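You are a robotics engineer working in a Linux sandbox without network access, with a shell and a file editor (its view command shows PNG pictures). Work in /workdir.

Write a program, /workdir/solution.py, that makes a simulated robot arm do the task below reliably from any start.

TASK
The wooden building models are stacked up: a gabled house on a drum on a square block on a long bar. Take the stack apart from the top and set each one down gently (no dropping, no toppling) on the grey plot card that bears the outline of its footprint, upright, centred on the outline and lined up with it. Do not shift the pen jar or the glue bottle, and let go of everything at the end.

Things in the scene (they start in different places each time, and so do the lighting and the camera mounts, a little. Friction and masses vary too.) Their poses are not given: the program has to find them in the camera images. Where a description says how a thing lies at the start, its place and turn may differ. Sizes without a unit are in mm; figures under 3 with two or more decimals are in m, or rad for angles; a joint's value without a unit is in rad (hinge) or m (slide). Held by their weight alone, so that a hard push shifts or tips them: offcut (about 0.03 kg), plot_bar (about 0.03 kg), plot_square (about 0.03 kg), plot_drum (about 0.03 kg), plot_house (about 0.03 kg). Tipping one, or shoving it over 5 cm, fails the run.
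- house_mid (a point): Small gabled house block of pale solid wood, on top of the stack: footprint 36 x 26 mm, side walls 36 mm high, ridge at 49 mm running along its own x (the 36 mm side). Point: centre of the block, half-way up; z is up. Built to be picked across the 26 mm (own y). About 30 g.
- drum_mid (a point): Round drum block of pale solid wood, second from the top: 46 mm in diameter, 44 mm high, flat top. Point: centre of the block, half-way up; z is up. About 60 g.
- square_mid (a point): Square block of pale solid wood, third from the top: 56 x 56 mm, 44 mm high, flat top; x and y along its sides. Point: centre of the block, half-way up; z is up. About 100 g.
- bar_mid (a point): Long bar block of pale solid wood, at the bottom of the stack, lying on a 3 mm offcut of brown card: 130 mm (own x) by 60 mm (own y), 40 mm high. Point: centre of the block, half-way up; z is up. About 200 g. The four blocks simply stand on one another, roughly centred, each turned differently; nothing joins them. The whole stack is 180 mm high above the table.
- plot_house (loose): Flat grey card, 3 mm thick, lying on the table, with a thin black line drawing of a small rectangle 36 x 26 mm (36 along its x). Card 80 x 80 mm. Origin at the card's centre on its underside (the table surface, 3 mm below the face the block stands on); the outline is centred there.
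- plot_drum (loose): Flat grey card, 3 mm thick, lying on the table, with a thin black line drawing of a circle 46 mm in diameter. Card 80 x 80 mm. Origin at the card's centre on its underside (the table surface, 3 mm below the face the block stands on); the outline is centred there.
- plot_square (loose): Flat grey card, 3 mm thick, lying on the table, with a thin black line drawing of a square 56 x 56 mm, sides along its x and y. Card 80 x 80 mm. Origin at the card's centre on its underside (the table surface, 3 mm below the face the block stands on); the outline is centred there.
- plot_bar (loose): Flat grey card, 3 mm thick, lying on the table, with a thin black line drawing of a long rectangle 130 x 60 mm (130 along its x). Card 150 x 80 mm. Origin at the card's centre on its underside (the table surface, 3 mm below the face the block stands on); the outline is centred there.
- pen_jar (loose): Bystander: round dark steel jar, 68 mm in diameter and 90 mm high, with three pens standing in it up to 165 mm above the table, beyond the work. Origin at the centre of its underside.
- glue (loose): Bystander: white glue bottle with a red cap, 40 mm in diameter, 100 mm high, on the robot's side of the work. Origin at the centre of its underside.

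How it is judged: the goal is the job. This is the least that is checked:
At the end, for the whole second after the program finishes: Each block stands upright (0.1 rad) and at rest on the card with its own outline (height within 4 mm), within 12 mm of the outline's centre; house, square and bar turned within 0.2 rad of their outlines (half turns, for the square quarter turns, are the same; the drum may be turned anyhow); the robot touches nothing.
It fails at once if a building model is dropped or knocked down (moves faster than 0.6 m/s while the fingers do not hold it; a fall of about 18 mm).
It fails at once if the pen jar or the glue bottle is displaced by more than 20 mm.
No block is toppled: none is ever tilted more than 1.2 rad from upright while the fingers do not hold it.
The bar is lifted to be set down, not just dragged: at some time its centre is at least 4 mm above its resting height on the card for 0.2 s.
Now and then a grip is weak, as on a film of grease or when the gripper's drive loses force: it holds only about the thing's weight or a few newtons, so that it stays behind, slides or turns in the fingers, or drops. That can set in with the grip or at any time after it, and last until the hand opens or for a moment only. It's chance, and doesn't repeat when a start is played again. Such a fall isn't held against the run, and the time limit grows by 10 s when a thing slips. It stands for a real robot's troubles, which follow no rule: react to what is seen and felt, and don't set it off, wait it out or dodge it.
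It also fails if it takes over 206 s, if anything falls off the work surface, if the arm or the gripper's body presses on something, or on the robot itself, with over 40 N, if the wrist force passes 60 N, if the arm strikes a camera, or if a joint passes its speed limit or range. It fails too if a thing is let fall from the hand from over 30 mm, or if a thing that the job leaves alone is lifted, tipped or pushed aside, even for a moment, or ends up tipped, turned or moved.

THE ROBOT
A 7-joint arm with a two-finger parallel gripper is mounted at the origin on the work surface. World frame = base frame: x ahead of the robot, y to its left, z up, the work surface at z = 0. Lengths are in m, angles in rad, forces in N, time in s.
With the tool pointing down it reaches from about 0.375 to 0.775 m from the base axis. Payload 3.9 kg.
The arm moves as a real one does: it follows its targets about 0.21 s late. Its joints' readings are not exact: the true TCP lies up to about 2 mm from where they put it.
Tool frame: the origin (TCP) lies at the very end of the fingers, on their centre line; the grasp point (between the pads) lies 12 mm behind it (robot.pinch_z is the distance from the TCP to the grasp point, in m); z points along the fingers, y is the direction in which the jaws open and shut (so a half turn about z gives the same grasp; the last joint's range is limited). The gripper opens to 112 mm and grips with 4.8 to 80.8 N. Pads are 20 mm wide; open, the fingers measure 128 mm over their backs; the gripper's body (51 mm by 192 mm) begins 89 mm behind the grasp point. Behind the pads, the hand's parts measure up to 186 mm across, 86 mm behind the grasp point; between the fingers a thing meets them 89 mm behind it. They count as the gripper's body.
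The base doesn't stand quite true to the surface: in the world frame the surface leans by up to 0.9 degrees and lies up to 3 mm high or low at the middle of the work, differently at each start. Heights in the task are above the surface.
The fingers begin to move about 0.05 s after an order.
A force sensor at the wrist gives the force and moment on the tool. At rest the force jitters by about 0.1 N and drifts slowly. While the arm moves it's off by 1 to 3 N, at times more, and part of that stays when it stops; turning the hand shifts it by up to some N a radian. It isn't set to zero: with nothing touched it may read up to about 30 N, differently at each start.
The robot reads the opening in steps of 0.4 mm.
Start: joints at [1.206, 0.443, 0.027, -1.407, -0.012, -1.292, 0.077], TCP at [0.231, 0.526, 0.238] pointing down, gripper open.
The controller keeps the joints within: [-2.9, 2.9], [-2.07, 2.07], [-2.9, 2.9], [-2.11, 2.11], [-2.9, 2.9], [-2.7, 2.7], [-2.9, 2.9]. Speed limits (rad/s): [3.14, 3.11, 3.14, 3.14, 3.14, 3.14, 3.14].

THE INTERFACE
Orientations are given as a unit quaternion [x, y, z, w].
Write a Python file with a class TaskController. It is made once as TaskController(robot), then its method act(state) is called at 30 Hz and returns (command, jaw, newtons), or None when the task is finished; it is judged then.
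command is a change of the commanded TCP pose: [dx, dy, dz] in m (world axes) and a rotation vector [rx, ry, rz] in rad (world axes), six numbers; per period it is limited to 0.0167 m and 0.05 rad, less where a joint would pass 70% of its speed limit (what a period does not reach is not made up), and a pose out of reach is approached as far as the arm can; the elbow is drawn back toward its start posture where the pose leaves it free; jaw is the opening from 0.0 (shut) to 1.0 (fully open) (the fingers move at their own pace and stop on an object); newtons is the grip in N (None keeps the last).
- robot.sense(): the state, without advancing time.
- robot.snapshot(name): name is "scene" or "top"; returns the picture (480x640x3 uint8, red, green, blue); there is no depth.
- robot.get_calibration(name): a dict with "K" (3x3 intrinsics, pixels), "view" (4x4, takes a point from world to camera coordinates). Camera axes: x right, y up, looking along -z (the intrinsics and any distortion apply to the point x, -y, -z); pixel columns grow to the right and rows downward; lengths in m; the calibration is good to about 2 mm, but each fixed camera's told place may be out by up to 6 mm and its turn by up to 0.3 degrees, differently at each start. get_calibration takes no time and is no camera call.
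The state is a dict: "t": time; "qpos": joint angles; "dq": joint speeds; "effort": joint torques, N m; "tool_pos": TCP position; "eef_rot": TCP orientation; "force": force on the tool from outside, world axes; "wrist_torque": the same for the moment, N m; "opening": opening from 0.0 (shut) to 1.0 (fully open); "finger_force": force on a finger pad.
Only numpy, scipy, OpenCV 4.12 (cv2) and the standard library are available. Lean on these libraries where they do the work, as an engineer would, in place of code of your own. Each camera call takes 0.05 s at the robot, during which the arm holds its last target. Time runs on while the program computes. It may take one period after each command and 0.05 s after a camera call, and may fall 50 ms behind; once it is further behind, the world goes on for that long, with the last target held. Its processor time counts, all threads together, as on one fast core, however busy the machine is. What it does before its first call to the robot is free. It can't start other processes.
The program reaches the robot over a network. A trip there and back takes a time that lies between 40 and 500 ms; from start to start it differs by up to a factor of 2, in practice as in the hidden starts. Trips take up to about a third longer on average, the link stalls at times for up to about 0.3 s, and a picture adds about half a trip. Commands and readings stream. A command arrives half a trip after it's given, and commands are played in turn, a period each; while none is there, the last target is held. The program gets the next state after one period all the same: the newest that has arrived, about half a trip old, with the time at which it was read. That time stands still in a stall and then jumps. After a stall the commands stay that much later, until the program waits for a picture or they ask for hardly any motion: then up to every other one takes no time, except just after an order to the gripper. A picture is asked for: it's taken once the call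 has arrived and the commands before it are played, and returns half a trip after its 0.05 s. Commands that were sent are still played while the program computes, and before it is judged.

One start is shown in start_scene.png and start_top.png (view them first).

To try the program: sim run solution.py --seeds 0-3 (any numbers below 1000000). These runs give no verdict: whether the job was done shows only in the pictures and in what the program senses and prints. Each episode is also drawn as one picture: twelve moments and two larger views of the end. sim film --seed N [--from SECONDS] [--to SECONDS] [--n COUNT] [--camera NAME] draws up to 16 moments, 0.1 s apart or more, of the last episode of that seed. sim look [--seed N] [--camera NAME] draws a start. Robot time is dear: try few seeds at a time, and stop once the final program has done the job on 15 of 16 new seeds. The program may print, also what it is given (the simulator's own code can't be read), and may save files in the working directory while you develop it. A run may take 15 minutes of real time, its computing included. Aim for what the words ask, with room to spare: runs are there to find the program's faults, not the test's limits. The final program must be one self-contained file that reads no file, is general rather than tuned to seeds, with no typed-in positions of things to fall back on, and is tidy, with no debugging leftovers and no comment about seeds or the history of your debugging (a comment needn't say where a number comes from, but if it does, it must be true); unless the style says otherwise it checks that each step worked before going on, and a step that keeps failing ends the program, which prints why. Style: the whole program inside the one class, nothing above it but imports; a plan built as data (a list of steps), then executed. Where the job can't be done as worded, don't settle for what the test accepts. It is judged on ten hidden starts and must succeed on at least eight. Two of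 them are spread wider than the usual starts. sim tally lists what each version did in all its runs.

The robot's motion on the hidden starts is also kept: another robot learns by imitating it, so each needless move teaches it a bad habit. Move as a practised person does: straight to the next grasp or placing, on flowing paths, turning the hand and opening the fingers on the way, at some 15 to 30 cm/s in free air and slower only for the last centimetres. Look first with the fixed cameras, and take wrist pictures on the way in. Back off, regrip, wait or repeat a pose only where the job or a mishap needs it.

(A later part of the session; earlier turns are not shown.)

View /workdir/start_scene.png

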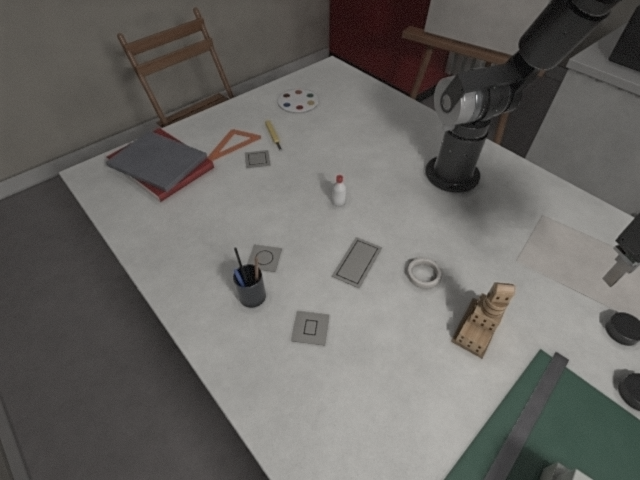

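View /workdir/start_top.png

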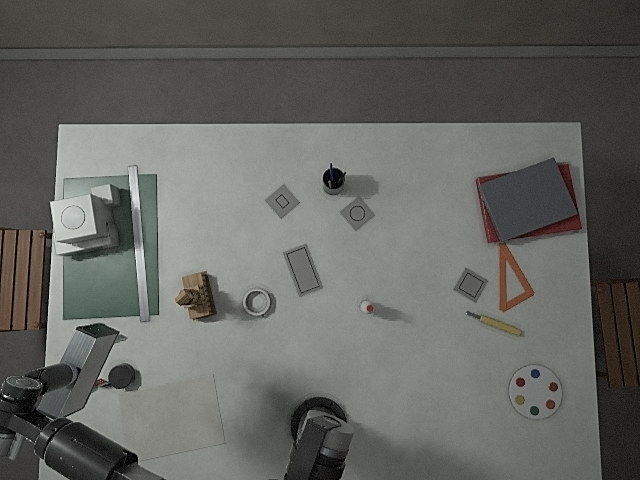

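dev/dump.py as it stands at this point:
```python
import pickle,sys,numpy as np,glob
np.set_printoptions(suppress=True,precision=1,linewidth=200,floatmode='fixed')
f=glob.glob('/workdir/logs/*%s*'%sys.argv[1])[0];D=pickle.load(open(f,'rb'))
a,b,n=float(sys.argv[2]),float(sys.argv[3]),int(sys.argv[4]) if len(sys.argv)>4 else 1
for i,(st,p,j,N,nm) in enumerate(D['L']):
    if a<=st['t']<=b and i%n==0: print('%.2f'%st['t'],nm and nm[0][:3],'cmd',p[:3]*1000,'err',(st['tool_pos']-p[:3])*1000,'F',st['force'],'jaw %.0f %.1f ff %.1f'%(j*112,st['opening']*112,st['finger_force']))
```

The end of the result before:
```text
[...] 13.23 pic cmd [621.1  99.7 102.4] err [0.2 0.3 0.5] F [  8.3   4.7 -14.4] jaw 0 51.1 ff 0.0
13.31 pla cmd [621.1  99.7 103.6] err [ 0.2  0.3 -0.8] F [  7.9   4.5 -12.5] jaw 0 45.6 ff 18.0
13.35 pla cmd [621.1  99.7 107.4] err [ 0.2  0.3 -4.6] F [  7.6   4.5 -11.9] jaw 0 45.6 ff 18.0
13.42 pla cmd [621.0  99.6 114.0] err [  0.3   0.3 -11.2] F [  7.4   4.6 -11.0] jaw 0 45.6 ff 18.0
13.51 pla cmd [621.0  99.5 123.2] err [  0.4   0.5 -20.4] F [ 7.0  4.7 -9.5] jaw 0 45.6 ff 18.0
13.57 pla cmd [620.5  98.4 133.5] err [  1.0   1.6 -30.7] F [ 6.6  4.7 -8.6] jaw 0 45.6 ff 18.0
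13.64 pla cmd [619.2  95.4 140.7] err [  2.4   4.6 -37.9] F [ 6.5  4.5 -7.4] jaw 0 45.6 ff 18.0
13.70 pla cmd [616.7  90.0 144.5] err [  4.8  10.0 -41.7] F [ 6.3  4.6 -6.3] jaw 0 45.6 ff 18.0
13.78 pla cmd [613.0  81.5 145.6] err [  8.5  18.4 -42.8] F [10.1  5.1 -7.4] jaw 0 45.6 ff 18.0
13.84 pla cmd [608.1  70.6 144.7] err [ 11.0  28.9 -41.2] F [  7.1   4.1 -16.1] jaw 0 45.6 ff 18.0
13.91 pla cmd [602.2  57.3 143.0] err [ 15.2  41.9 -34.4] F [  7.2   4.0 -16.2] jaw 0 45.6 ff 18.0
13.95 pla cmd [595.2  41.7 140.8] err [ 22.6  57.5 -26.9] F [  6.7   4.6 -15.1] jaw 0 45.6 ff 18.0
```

```bash
cd /workdir/dev; cat > kin.py <<'E'
import pickle,glob,numpy as np
from scipy.spatial.transform import Rotation as R
np.set_printoptions(suppress=True,precision=4,linewidth=200)
D=pickle.load(open(glob.glob('/workdir/logs/*4426*')[0],'rb'))
A=[];b=[];Q=[]
for st,*_ in D['L'][::5]:
    q=st['qpos'];Q.append(q)
    r1=R.from_euler('ZY',[q[0],q[1]]);r2=r1*R.from_euler('ZY',[q[2],-q[3]]);r3=R.from_quat(st['eef_rot'])
    A.append(np.c_[[0,0,1],r1.apply([0,0,1]),r1.apply([1,0,0]),r2.apply([0,0,1]),r2.apply([1,0,0]),r3.apply([0,0,1]),r2.apply([0,1,0])]);b.append(st['tool_pos'])
A=np.vstack(A);b=np.hstack(b);x=np.linalg.lstsq(A,b,rcond=1e-4)[0];print(x,np.abs(A@x-b).max());Q=np.array(Q);print(Q.min(0),Q.max(0))
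for st,p,*_ in D['L'][::60]: print(st['qpos'],st['tool_pos'],np.hypot(*st['tool_pos'][:2]).round(3),round(p[3]-np.arctan2(p[1],p[0]),2))
E
python3 kin.py; python3 dump.py 4426 17.3 19.2 2;  python3 dump.py 4426 33.5 36 2
```

```text
[ 0.1292  0.471  -0.0053  0.3875  0.001   0.2099 -0.0388] 0.01896078972041626
[-0.518   0.3802 -0.2537 -2.0398 -0.1564 -1.2916 -1.6261] [ 1.2059  0.745   0.2088 -1.2564  0.1957 -0.5926  0.8558]
[ 1.2059  0.4435  0.0275 -1.408  -0.0121 -1.2916  0.077 ] [0.231  0.5262 0.2378] 0.575 -0.0
[ 0.7004  0.428  -0.2123 -1.4871  0.0943 -1.226   0.1162] [0.4807 0.2516 0.2278] 0.543 -0.2
[ 0.2782  0.6524 -0.1013 -1.3351  0.0663 -1.1609  0.1501] [0.6201 0.0979 0.144 ] 0.628 -0.14
[ 0.6429  0.5898 -0.0683 -1.5829  0.0446 -0.9593  0.7681] [0.4981 0.2913 0.0963] 0.577 -0.81
[ 0.6732  0.6886 -0.0389 -1.6508  0.0321 -0.7998  0.8474] [0.4797 0.3133 0.0178] 0.573 -0.81
[ 0.437   0.5466 -0.0181 -1.488   0.0093 -1.1075  0.6069] [0.5503 0.2063 0.1507] 0.588 -0.33
[ 0.2098  0.6664  0.0188 -1.4108 -0.014  -1.0636  0.3867] [0.6213 0.1    0.1028] 0.629 -0.31
[-0.2396  0.5084 -0.0641 -1.7227  0.0386 -0.9059 -0.1272] [ 0.496  -0.1862  0.0972] 0.53 0.38
[-0.5137  0.646  -0.051  -1.7558  0.0492 -0.737  -0.3792] [ 0.4387 -0.313   0.0136] 0.539 0.41
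[-0.3108  0.4968  0.0038 -1.7387 -0.002  -0.9009 -0.2702] [ 0.4921 -0.197   0.0958] 0.53 0.31
[ 0.1459  0.6949  0.1237 -1.4774 -0.0974 -0.9738 -0.097 ] [0.6208 0.1009 0.0605] 0.629 0.23
[ 0.1914  0.4869  0.0904 -1.7573 -0.0543 -0.8984 -0.3389] [0.5212 0.0971 0.0933] 0.53 0.61
[ 0.3017  0.5014 -0.0049 -2.0394  0.004  -0.5979 -0.5251] [0.4348 0.0931 0.0145] 0.445 0.61
[ 0.2736  0.4349  0.0088 -1.8753 -0.0027 -0.8223 -0.7903] [0.4775 0.0979 0.0865] 0.487 1.66
[ 0.1303  0.7396  0.1508 -1.5229 -0.1291 -0.8916 -1.5949] [0.616  0.1023 0.0184] 0.624 1.75
[ 0.1343  0.6514 -0.0469 -1.559   0.0371 -0.9325 -1.3148] [0.5892 0.023  0.0667] 0.59 0.76
[-0.0857  0.6874 -0.1769 -1.6888  0.161  -0.7782 -0.7002] [ 0.5277 -0.1492  0.0175] 0.548 0.64
[-0.1332  0.6307 -0.1053 -1.6972  0.0857 -0.8207 -0.639 ] [ 0.5256 -0.149   0.0411] 0.546 0.64
17.30 pla cmd [ 437.0 -313.1    8.9] err [1.6 0.2 5.0] F [ 4.8  9.3 18.3] jaw 0 45.6 ff 18.0
17.38 pla cmd [ 437.0 -313.1    8.9] err [1.7 0.1 4.7] F [ 5.2  9.0 17.2] jaw 0 45.6 ff 18.0
17.44 pla cmd [ 437.0 -313.1    8.9] err [1.8 0.1 4.5] F [ 4.8  9.4 20.3] jaw 74 45.6 ff 18.0
17.51 pla cmd [ 437.0 -313.1    8.9] err [1.8 0.1 4.4] F [ 4.1 10.1 23.1] jaw 74 45.6 ff 18.0
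17.56 pla cmd [ 437.0 -313.1    8.9] err [1.8 0.1 4.4] F [ 5.1  9.1 17.5] jaw 74 45.6 ff 18.0
17.64 pla cmd [ 437.0 -313.1    8.9] err [1.9 0.1 4.3] F [ 4.9  9.4 20.2] jaw 74 45.6 ff 18.0
17.70 pla cmd [ 437.0 -313.1    8.9] err [2.0 0.1 3.7] F [  7.4   4.5 -15.5] jaw 74 46.7 ff 0.0
17.77 pla cmd [ 437.0 -313.1    8.9] err [1.5 0.6 1.8] F [  7.8   4.4 -14.7] jaw 74 52.6 ff 0.0
17.82 pla cmd [ 437.0 -313.1    8.9] err [0.8 0.9 0.9] F [  8.0   4.3 -14.5] jaw 74 58.1 ff 0.0
17.90 pic cmd [ 437.0 -313.1   10.1] err [ 0.3  0.8 -0.8] F [  8.1   4.7 -14.6] jaw 74 68.4 ff 0.0
17.97 pic cmd [ 437.0 -313.1   13.8] err [ 0.2  0.6 -4.6] F [  8.1   4.5 -14.3] jaw 74 72.4 ff 0.0
18.04 pic cmd [ 437.0 -313.1   20.4] err [  0.2   0.5 -11.1] F [  8.2   4.5 -14.4] jaw 74 73.5 ff 0.0
18.10 pic cmd [ 437.0 -313.1   29.5] err [  0.2   0.4 -20.3] F [  8.2   4.4 -14.4] jaw 74 73.9 ff 0.0
18.18 pic cmd [ 437.0 -313.1   41.3] err [  0.2   0.4 -32.1] F [  8.4   4.5 -14.5] jaw 74 73.9 ff 0.0
18.23 pic cmd [ 437.1 -312.8   54.5] err [  0.1   0.1 -45.3] F [  8.2   4.3 -14.4] jaw 74 73.9 ff 0.0
18.30 pic cmd [ 437.7 -311.5   65.3] err [ -0.5  -1.4 -56.1] F [  8.5   4.4 -14.4] jaw 74 73.9 ff 0.0
18.38 pic cmd [ 439.3 -307.9   72.7] err [ -3.5  -4.2 -62.7] F [  8.8   4.5 -14.5] jaw 74 73.9 ff 0.0
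18.43 pic cmd [ 442.2 -301.4   77.4] err [ -8.3  -9.4 -64.1] F [  7.5   4.4 -15.0] jaw 74 73.9 ff 0.0
18.48 pic cmd [ 446.5 -291.6   80.2] err [-13.5 -18.6 -61.8] F [  7.5   4.1 -16.4] jaw 74 73.9 ff 0.0
18.57 pic cmd [ 452.0 -279.2   82.2] err [-17.6 -31.7 -50.8] F [  7.6   4.9 -14.0] jaw 74 73.9 ff 0.0
18.63 pic cmd [ 458.5 -264.4   84.3] err [-23.0 -47.1 -41.4] F [  7.9   5.2 -14.8] jaw 74 73.9 ff 0.0
18.69 pic cmd [ 465.9 -247.8   86.6] err [-30.0 -63.9 -34.6] F [  7.8   4.0 -14.4] jaw 74 73.9 ff 0.0
18.77 pic cmd [ 473.3 -231.0   89.0] err [-36.4 -78.9 -26.8] F [  7.6   3.2 -13.4] jaw 84 73.9 ff 0.0
18.83 pic cmd [ 480.7 -214.3   91.4] err [-41.5 -91.2 -22.1] F [  7.6   5.2 -14.0] jaw 84 73.9 ff 0.0
18.90 pic cmd [ 488.2 -197.5   93.8] err [ -45.4 -101.1  -19.0] F [  7.7   3.8 -14.2] jaw 84 73.9 ff 0.0
18.98 pic cmd [ 495.6 -180.7   96.2] err [ -45.7 -106.8  -16.2] F [  7.0   3.6 -15.2] jaw 84 73.9 ff 0.0
19.04 pic cmd [ 503.0 -164.0   98.5] err [ -45.2 -110.8  -14.8] F [  7.4   3.3 -14.0] jaw 84 73.9 ff 0.0
19.11 pic cmd [ 510.4 -147.2  100.9] err [ -45.6 -112.8  -14.3] F [  7.1   3.6 -14.4] jaw 84 78.3 ff 0.0
19.18 pic cmd [ 517.8 -130.4  103.3] err [ -46.1 -113.9  -14.2] F [  7.2   4.8 -13.6] jaw 84 82.7 ff 0.0
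33.50 pla cmd [ 527.4 -149.5    8.3] err [0.4 0.3 8.4] F [5.8 8.7 3.6] jaw 0 59.9 ff 18.0
33.58 pla cmd [ 527.4 -149.5    8.3] err [0.4 0.1 7.9] F [ 3.7 10.4 14.1] jaw 0 59.9 ff 18.1
33.64 pla cmd [ 527.4 -149.5    8.3] err [0.5 0.1 7.7] F [ 3.4 11.2 18.8] jaw 0 59.9 ff 18.0
33.71 pla cmd [ 527.4 -149.5    8.3] err [0.7 0.1 7.0] F [ 3.2 11.1 16.8] jaw 0 59.9 ff 18.1
33.77 pla cmd [ 527.4 -149.5    8.3] err [0.8 0.2 6.4] F [ 3.4 10.9 16.7] jaw 0 59.9 ff 18.1
33.83 pla cmd [ 527.4 -149.5    8.3] err [1.0 0.2 5.9] F [ 3.3 10.9 16.3] jaw 0 59.9 ff 18.0
33.91 pla cmd [ 527.4 -149.5    8.3] err [1.1 0.2 5.3] F [ 3.3 10.9 18.6] jaw 0 59.9 ff 18.0
33.98 pla cmd [ 527.4 -149.5    8.3] err [1.3 0.2 4.7] F [ 3.3 10.7 17.0] jaw 88 59.9 ff 18.0
34.04 pla cmd [ 527.4 -149.5    8.3] err [1.4 0.2 4.2] F [ 3.9 11.0 18.8] jaw 88 59.9 ff 18.1
34.11 pla cmd [ 527.4 -149.5    8.3] err [1.4 0.2 3.8] F [ 3.5 11.3 19.6] jaw 88 59.9 ff 18.0
34.17 pla cmd [ 527.4 -149.5    8.3] err [1.5 0.2 3.4] F [ 4.1 10.9 17.2] jaw 88 59.9 ff 18.0
34.23 pla cmd [ 527.4 -149.5    8.3] err [1.5 0.2 3.1] F [ 4.9 10.8 16.5] jaw 88 59.9 ff 18.1
34.28 pla cmd [ 527.4 -149.5    8.3] err [1.6 0.2 2.8] F [ 4.7 11.3 18.0] jaw 88 59.9 ff 18.0
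34.37 pla cmd [ 527.4 -149.5    8.3] err [1.6 0.2 2.5] F [ 4.1 11.6 24.0] jaw 88 59.9 ff 18.0
34.44 wit cmd [ 527.4 -149.5    9.5] err [1.5 0.2 0.5] F [  7.9   6.6 -14.5] jaw 88 60.3 ff 0.0
34.49 wit cmd [ 527.4 -149.5   13.1] err [ 1.0  0.3 -4.1] F [  7.4   6.8 -15.1] jaw 88 64.0 ff 0.0
34.57 wit cmd [ 527.4 -149.5   19.5] err [ -0.0   0.4 -11.2] F [  6.9   6.9 -13.8] jaw 88 72.4 ff 0.0
34.64 wit cmd [ 527.4 -149.5   28.5] err [ -0.2   0.3 -20.5] F [  7.3   6.9 -14.2] jaw 88 81.6 ff 0.0
34.71 wit cmd [ 527.4 -149.5   40.0] err [ -0.4   0.3 -32.3] F [  7.3   6.8 -14.0] jaw 88 86.4 ff 0.0
34.77 wit cmd [ 527.4 -149.5   54.0] err [ -0.5   0.3 -46.6] F [  7.6   7.1 -13.9] jaw 88 87.5 ff 0.0
34.84 wit cmd [ 527.4 -149.5   67.1] err [ -0.7   0.3 -60.0] F [  7.3   7.0 -14.2] jaw 88 87.9 ff 0.0
34.91 wit cmd [ 527.4 -149.5   77.6] err [ -0.8   0.4 -70.9] F [  7.3   7.0 -14.3] jaw 88 87.9 ff 0.0
34.97 wit cmd [ 527.4 -149.5   85.8] err [ -1.0   0.4 -79.3] F [  7.5   6.6 -14.6] jaw 88 87.9 ff 0.0
35.04 wit cmd [ 527.4 -149.5   92.1] err [ -0.5   0.3 -84.8] F [  7.6   7.0 -15.2] jaw 88 87.9 ff 0.0
35.11 wit cmd [ 527.4 -149.5   97.0] err [  0.1   0.1 -86.9] F [  8.5   6.4 -15.0] jaw 88 87.9 ff 0.0
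35.17 wit cmd [ 527.4 -149.5  100.7] err [ -1.1   0.4 -86.7] F [  7.6   6.6 -14.8] jaw 88 87.9 ff 0.0
35.24 wit cmd [ 527.4 -149.5  103.6] err [ -3.0   0.8 -82.3] F [  6.9   6.5 -14.5] jaw 88 87.9 ff 0.0
35.31 wit cmd [ 527.4 -149.5  105.8] err [ -2.7   0.8 -74.8] F [  6.1   6.9 -13.2] jaw 88 87.9 ff 0.0
35.37 wit cmd [ 527.4 -149.5  107.5] err [ -1.8   0.6 -66.4] F [  8.1   6.9 -13.5] jaw 88 87.9 ff 0.0
35.43 wit cmd [ 527.4 -149.5  108.3] err [ -1.2   0.4 -55.4] F [  7.0   5.5 -14.6] jaw 88 87.9 ff 0.0
35.51 wit cmd [ 527.4 -149.5  108.3] err [ -0.9   0.2 -42.9] F [  7.0   6.1 -12.9] jaw 88 87.9 ff 0.0
35.58 wit cmd [ 527.4 -149.5  108.3] err [ -0.6   0.4 -33.2] F [  8.5   5.7 -14.2] jaw 88 87.9 ff 0.0
35.62 wit cmd [ 527.4 -149.5  108.3] err [ -0.5   0.5 -27.9] F [  7.1   7.1 -13.7] jaw 88 87.9 ff 0.0
35.71 wit cmd [ 527.4 -149.5  108.3] err [ -0.1   0.5 -18.4] F [  7.0   7.1 -14.2] jaw 88 87.9 ff 0.0
35.76 wit cmd [ 527.4 -149.5  108.3] err [ -0.0   0.4 -14.3] F [  8.2   7.1 -14.6] jaw 88 87.9 ff 0.0
35.83 wit cmd [ 527.4 -149.5  108.3] err [  0.0   0.3 -10.0] F [  7.5   7.2 -14.5] jaw 88 87.9 ff 0.0
35.90 wit cmd [ 527.4 -149.5  108.3] err [ 0.0  0.3 -6.2] F [  7.4   6.6 -13.9] jaw 88 87.9 ff 0.0
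35.98 wit cmd [ 527.4 -149.5  108.3] err [ 0.0  0.3 -3.4] F [  7.6   6.5 -14.0] jaw 88 87.9 ff 0.0
```

```bash
cd /workdir/dev; cat > probe_tail.py <<'E'

class TaskController(TaskController):
    def execute(self):
        self.adopt_measured_pose()
        for g in [(.35,.35,.26,.8,.6),(.5,.1,.26,.2,-.7),(.5,-.1,.28,1.3,.7),(.33,0,.22,0,0),(.6,0,.25,-1.5,-.6),(.82,0,.25,0,0),(.6,.2,.25,0,0)]:
            yield from self.follow(np.linspace(self.pose,g,100))
            for _ in range(25): yield self.command(self.pose)
            print(g,self.state['tool_pos'].round(3),self.state['qpos'].round(2))
            self.adopt_measured_pose()
E
cat logged.py probe_tail.py > probe.py; cd ..; sim run dev/probe.py --seeds 0-0
```

```text
seed 0: ran (20.74 s)
  peaks (forces smoothed over 0.04 s; joint_speed as a share of its limit): {'wrist_N': 1.78, 'joint_speed': 0.68}
  printed:
    (0.35, 0.35, 0.26, 0.8, 0.6) [0.35  0.35  0.261] [ 1.61  0.01 -0.66 -2.11 -0.19 -0.44  0.31]
    (0.5, 0.1, 0.26, 0.2, -0.7) [0.501 0.101 0.258] [ 0.31  0.9  -0.15 -0.81  0.11 -2.14 -0.01]
    (0.5, -0.1, 0.28, 1.3, 0.7) [ 0.5   -0.099  0.283] [-0.6   0.4   0.03 -1.5   0.66 -1.5  -2.01]
    (0.33, 0, 0.22, 0, 0) [ 0.329 -0.001  0.219] [ 0.04 -0.05  0.07 -2.08  0.01 -1.11  0.11]
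    (0.6, 0, 0.25, -1.5, -0.6) [0.601 0.    0.249] [-0.33  0.61  0.11 -1.2   0.51 -1.54  1.2 ]
    (0.82, 0, 0.25, 0, 0) [ 0.757 -0.001  0.238] [-0.23  1.13  1.72 -0.29 -1.47 -2.17  0.51]
    (0.6, 0.2, 0.25, 0, 0) [0.628 0.159 0.23 ] [ 0.51  1.44  0.58  0.89 -0.92 -2.45 -0.1 ]
    log 216282_5224
seed 0 drawn, picture: /workdir/pics/film_18_0.png
1 run
```

```bash
cd /workdir/dev; cat > kin.py <<'E'
import pickle,glob,numpy as np
from scipy.spatial.transform import Rotation as R
np.set_printoptions(suppress=True,precision=4,linewidth=200)
S=[l[0] for t in('4426','5224') for l in pickle.load(open(glob.glob('/workdir/logs/*%s*'%t)[0],'rb'))['L'][::4]]
A=[];b=[];E=[]
for st in S:
    q=st['qpos'];r=R.identity();cols=[np.eye(3)[:,2:]]
    for i,(ax,sg) in enumerate(zip('ZYZYZYZ',(1,1,1,-1,1,-1,1))):
        r=r*R.from_euler(ax,sg*q[i]);M=r.as_matrix()
        cols.append(M[:,:2] if ax=='Z' and i<6 else M[:,[0,2]] if ax=='Y' else M[:,:2])
    E.append((r.inv()*R.from_quat(st['eef_rot'])).as_rotvec())
    A.append(np.hstack(cols));b.append(st['tool_pos'])
print(np.abs(E).mean(0),np.abs(E).std(0))
A=np.vstack(A);b=np.hstack(b);x=np.linalg.lstsq(A,b,rcond=1e-5)[0];print(x[0],x[1:].reshape(-1,2),np.abs(A@x-b).max())
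E
python3 kin.py
```

```text
[0.     0.     3.1416] [0. 0. 0.]
0.2766300000000014 [[ 0.      0.0764]
 [ 0.      0.4656]
 [-0.     -0.0687]
 [ 0.      0.3869]
 [-0.     -0.0463]
 [-0.      0.3514]
 [-0.     -0.    ]] 1.8596235662471372e-15
```

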